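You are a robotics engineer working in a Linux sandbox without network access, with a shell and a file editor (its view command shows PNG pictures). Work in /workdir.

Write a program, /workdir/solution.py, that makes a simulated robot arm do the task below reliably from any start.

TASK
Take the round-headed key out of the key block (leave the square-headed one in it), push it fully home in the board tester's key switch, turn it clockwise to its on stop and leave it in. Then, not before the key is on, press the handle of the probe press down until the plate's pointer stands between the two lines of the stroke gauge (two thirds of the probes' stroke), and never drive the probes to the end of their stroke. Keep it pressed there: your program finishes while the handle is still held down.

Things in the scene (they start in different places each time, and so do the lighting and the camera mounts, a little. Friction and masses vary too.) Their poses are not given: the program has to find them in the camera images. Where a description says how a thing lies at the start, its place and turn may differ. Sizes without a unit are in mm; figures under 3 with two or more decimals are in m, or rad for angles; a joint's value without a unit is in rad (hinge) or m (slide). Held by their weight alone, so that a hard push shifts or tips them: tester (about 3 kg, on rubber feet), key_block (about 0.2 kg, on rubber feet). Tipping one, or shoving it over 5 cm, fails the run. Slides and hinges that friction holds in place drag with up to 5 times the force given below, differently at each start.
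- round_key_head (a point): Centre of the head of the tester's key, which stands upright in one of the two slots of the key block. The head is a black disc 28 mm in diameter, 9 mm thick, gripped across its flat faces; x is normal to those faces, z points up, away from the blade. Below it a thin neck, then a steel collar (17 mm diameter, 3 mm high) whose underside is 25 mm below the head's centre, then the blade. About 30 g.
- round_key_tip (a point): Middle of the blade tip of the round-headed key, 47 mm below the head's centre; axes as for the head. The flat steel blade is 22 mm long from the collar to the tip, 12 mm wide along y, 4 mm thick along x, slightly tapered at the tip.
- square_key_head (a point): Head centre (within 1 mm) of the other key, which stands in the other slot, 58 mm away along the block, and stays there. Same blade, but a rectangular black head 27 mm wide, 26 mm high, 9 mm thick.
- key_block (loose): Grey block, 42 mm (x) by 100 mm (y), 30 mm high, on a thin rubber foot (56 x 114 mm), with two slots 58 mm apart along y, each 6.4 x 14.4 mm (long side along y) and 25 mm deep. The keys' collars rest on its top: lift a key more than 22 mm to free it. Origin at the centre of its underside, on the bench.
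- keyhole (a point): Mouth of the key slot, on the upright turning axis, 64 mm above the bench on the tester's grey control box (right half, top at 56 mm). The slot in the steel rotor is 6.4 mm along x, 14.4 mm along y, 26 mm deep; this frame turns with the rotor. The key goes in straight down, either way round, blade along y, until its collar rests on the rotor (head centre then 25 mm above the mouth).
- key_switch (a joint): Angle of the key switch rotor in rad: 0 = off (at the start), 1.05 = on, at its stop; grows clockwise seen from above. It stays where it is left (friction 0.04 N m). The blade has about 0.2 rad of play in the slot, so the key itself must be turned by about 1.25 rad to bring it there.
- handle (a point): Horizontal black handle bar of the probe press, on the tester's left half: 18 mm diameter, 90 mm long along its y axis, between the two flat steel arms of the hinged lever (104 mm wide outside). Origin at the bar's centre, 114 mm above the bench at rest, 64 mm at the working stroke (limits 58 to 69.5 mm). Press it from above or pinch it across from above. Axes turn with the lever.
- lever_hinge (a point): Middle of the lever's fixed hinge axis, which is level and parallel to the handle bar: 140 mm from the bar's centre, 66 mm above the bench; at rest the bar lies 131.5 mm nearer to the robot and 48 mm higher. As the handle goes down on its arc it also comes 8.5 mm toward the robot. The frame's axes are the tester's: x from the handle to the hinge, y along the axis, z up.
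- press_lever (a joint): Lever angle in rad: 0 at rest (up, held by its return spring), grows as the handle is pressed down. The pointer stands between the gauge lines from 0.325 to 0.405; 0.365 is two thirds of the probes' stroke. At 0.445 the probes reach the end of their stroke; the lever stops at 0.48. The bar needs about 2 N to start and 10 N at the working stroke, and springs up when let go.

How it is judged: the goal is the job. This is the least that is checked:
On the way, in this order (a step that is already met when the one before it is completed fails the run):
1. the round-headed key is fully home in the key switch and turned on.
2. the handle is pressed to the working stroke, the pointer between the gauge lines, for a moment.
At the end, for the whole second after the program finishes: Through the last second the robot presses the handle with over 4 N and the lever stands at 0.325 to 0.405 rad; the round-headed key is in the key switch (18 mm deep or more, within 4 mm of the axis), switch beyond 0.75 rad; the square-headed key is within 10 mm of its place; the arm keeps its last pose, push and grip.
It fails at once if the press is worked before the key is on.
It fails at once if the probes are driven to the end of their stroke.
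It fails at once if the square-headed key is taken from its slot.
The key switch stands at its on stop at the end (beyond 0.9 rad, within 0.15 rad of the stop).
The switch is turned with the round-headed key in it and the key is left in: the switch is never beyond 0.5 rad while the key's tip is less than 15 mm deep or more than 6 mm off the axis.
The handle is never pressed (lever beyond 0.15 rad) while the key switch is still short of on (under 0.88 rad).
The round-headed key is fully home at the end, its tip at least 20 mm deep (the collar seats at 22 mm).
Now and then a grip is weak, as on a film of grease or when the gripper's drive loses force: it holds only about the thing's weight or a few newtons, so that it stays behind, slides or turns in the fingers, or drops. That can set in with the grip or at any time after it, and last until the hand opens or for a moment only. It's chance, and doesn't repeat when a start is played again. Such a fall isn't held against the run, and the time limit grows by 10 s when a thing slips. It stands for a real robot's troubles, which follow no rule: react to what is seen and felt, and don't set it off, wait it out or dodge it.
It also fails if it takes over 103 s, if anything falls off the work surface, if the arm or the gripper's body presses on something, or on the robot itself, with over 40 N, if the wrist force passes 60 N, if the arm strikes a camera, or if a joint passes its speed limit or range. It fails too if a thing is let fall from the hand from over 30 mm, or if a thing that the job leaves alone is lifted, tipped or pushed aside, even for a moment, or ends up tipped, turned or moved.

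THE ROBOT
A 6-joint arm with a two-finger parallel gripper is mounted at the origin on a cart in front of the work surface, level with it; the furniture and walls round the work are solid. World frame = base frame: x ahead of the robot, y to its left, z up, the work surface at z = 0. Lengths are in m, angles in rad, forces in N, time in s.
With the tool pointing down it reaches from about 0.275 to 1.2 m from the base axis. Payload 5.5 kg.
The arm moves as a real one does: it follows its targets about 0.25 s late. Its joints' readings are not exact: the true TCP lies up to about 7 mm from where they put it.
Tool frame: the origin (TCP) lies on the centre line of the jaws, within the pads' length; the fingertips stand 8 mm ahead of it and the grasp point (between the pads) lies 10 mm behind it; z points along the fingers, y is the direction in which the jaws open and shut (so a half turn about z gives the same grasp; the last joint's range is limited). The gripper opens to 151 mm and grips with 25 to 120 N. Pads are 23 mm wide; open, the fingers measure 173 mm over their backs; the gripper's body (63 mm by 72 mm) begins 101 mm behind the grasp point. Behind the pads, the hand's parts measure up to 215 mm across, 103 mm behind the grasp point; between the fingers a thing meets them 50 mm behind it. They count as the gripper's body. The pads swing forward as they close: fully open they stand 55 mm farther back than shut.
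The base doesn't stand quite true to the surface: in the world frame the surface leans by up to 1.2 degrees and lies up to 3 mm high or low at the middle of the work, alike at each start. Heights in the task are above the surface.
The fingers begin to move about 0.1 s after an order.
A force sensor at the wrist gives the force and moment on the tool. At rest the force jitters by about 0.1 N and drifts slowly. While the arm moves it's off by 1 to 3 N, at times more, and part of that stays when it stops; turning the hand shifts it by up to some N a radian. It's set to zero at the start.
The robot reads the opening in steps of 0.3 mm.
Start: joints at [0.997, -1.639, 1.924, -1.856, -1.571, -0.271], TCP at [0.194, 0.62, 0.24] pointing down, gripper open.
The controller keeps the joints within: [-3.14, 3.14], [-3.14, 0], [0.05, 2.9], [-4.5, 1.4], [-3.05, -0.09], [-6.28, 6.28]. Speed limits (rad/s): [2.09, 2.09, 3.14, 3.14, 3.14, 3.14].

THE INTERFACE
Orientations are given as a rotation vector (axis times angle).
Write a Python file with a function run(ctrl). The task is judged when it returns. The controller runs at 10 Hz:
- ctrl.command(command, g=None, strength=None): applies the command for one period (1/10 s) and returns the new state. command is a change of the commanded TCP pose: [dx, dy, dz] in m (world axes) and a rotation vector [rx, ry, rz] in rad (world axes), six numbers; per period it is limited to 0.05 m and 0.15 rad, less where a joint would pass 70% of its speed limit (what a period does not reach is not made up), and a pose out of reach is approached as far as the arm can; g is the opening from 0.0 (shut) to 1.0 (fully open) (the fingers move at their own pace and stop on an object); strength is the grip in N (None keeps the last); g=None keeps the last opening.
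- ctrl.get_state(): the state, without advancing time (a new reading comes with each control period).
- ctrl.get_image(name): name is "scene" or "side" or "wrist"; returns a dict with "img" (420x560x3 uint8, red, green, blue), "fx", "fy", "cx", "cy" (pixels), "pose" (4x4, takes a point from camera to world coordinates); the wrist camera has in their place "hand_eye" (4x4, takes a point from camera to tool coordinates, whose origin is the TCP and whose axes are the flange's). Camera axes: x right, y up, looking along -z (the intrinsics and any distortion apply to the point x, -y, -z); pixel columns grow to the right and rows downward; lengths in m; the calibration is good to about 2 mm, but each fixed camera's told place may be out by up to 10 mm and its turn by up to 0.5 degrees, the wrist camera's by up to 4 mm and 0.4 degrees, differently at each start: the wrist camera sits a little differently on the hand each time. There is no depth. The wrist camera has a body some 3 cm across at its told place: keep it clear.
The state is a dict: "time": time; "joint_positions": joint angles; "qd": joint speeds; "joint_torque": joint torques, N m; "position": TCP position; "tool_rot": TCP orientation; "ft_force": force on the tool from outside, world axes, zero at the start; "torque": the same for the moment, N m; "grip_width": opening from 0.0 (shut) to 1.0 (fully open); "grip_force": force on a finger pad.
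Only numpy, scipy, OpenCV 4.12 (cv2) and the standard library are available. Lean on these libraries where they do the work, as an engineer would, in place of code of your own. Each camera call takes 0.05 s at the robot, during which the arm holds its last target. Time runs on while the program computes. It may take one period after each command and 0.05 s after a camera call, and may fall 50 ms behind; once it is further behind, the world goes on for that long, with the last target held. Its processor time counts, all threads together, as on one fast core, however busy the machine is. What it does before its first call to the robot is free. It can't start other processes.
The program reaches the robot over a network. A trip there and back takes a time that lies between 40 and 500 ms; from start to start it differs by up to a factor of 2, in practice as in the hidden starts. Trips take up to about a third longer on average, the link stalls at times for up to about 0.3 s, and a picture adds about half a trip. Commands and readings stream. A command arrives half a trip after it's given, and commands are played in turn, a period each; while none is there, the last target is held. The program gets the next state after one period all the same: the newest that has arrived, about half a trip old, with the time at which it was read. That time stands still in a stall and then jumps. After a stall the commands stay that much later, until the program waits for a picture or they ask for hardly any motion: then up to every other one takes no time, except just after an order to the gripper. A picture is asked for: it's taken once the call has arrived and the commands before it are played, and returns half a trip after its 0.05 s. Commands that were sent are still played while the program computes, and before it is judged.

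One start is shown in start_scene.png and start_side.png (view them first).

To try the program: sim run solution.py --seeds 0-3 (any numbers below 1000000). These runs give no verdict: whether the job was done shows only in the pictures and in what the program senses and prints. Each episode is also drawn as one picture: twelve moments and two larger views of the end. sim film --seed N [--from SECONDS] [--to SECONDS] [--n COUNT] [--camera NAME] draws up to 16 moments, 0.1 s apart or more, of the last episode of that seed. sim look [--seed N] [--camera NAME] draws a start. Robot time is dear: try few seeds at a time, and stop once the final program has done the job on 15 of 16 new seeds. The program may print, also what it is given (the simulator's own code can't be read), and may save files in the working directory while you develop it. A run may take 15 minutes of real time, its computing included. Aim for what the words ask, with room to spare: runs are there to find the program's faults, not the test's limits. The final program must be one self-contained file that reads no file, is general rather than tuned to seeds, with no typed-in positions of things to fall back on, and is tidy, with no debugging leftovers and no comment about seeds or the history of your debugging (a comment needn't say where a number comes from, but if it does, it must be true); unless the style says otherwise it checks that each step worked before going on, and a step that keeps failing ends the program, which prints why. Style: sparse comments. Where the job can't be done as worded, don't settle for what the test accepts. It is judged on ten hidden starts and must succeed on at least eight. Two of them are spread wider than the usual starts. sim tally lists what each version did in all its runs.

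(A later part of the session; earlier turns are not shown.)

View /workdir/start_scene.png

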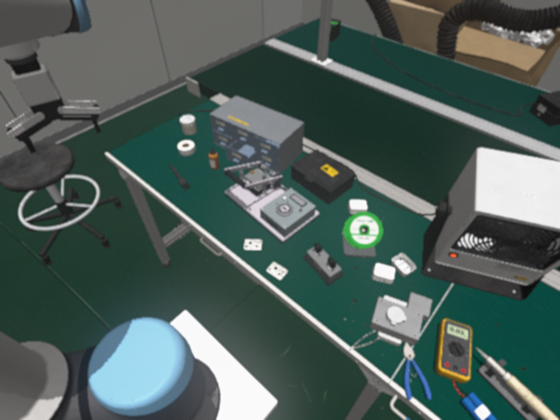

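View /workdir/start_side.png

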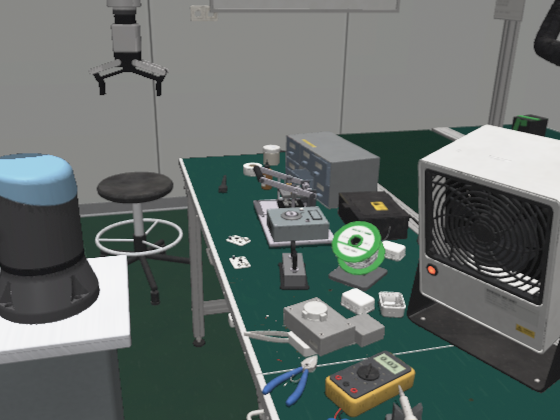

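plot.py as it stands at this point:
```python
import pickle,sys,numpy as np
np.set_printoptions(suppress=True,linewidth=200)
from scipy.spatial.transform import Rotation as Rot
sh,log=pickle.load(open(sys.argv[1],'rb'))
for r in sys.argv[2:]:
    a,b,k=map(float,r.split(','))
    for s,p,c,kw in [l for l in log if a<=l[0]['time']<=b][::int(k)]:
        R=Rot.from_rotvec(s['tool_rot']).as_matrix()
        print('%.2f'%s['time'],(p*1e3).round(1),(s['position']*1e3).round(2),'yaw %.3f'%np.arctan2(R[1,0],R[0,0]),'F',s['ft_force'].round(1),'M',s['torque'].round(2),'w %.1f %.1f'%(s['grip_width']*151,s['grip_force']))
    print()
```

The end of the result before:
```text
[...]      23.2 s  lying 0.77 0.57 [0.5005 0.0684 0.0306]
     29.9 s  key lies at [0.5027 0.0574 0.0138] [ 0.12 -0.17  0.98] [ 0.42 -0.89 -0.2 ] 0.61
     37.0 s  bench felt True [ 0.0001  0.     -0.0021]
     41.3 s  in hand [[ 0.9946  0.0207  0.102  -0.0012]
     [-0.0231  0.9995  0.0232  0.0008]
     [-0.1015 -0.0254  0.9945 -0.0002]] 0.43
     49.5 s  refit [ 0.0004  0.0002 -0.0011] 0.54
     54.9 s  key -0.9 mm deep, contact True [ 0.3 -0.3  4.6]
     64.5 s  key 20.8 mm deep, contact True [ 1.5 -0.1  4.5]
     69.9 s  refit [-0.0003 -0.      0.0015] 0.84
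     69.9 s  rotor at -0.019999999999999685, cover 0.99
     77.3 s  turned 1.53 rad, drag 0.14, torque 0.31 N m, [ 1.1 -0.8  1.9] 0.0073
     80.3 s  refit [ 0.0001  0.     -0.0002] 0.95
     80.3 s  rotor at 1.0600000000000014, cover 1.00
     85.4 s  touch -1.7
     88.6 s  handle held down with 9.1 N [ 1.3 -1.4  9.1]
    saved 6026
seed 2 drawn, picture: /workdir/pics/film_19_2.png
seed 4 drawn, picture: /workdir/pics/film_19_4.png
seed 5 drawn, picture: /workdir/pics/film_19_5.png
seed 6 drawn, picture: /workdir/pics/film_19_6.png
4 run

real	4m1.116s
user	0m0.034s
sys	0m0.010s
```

```bash
cd /workdir; python3 - <<'E'
import pickle,cv2,numpy as np
rows=[]
for t,idx in (('4b36',(6,7,8)),('fe94',(7,8,9)),('9c47',(6,7,8)),('9c47',(9,10,11)),('6026',(6,8,9))):
    sh=pickle.load(open(f'd/r_{t}.pkl','rb'))[0]
    rows.append(np.hstack([sh[i]['img'][...,::-1] for i in idx]))
cv2.imwrite('m.png',np.vstack(rows))
E
python3 plot.py d/r_4b36.pkl 27.5,30,1
```

View /workdir/m.png

View /workdir/pics/film_19_2.png

View /workdir/pics/film_19_5.png

```text
27.54 [542.3  28.5  98.1] [541.61  29.66 101.31] yaw -1.093 F [-0.  -0.6 -0.5] M [-1.57 -0.81 -0.02] w 60.1 0.0
28.08 [541.9  29.3  96.7] [542.31  28.52  98.16] yaw -1.093 F [-0.1  0.   0.2] M [-1.53 -0.78 -0.03] w 60.1 0.0
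28.18 [540.7  31.5  92.7] [542.3   28.5   98.13] yaw -1.093 F [-0.1 -0.1  0.3] M [-1.53 -0.78 -0.03] w 60.1 0.0
28.28 [539.1  34.8  86.9] [542.3   28.53  98.08] yaw -1.093 F [-0.2 -0.1  0.3] M [-1.52 -0.78 -0.03] w 60.1 0.0
28.36 [537.   38.8  79.7] [542.26  28.68  97.86] yaw -1.093 F [-0.1 -0.1  0.4] M [-1.53 -0.79 -0.04] w 52.2 0.0
28.48 [534.6  43.4  71.6] [541.82  29.57  96.18] yaw -1.093 F [0.5 0.4 0.5] M [-1.53 -0.78 -0.03] w 39.9 0.0
28.58 [532.2  48.   63.3] [540.98  31.21  93.19] yaw -1.092 F [ 0.3 -0.1 -0.1] M [-1.53 -0.78 -0.02] w 39.9 0.0
28.68 [529.9  52.6  55.2] [539.96  33.16  89.75] yaw -1.092 F [ 1.2 -0.5  0.3] M [-1.53 -0.78 -0.02] w 39.9 0.0
28.78 [527.8  56.6  48. ] [538.69  35.77  85.07] yaw -1.091 F [ 0.5 -0.1  0.8] M [-1.53 -0.78 -0.02] w 39.9 0.0
```

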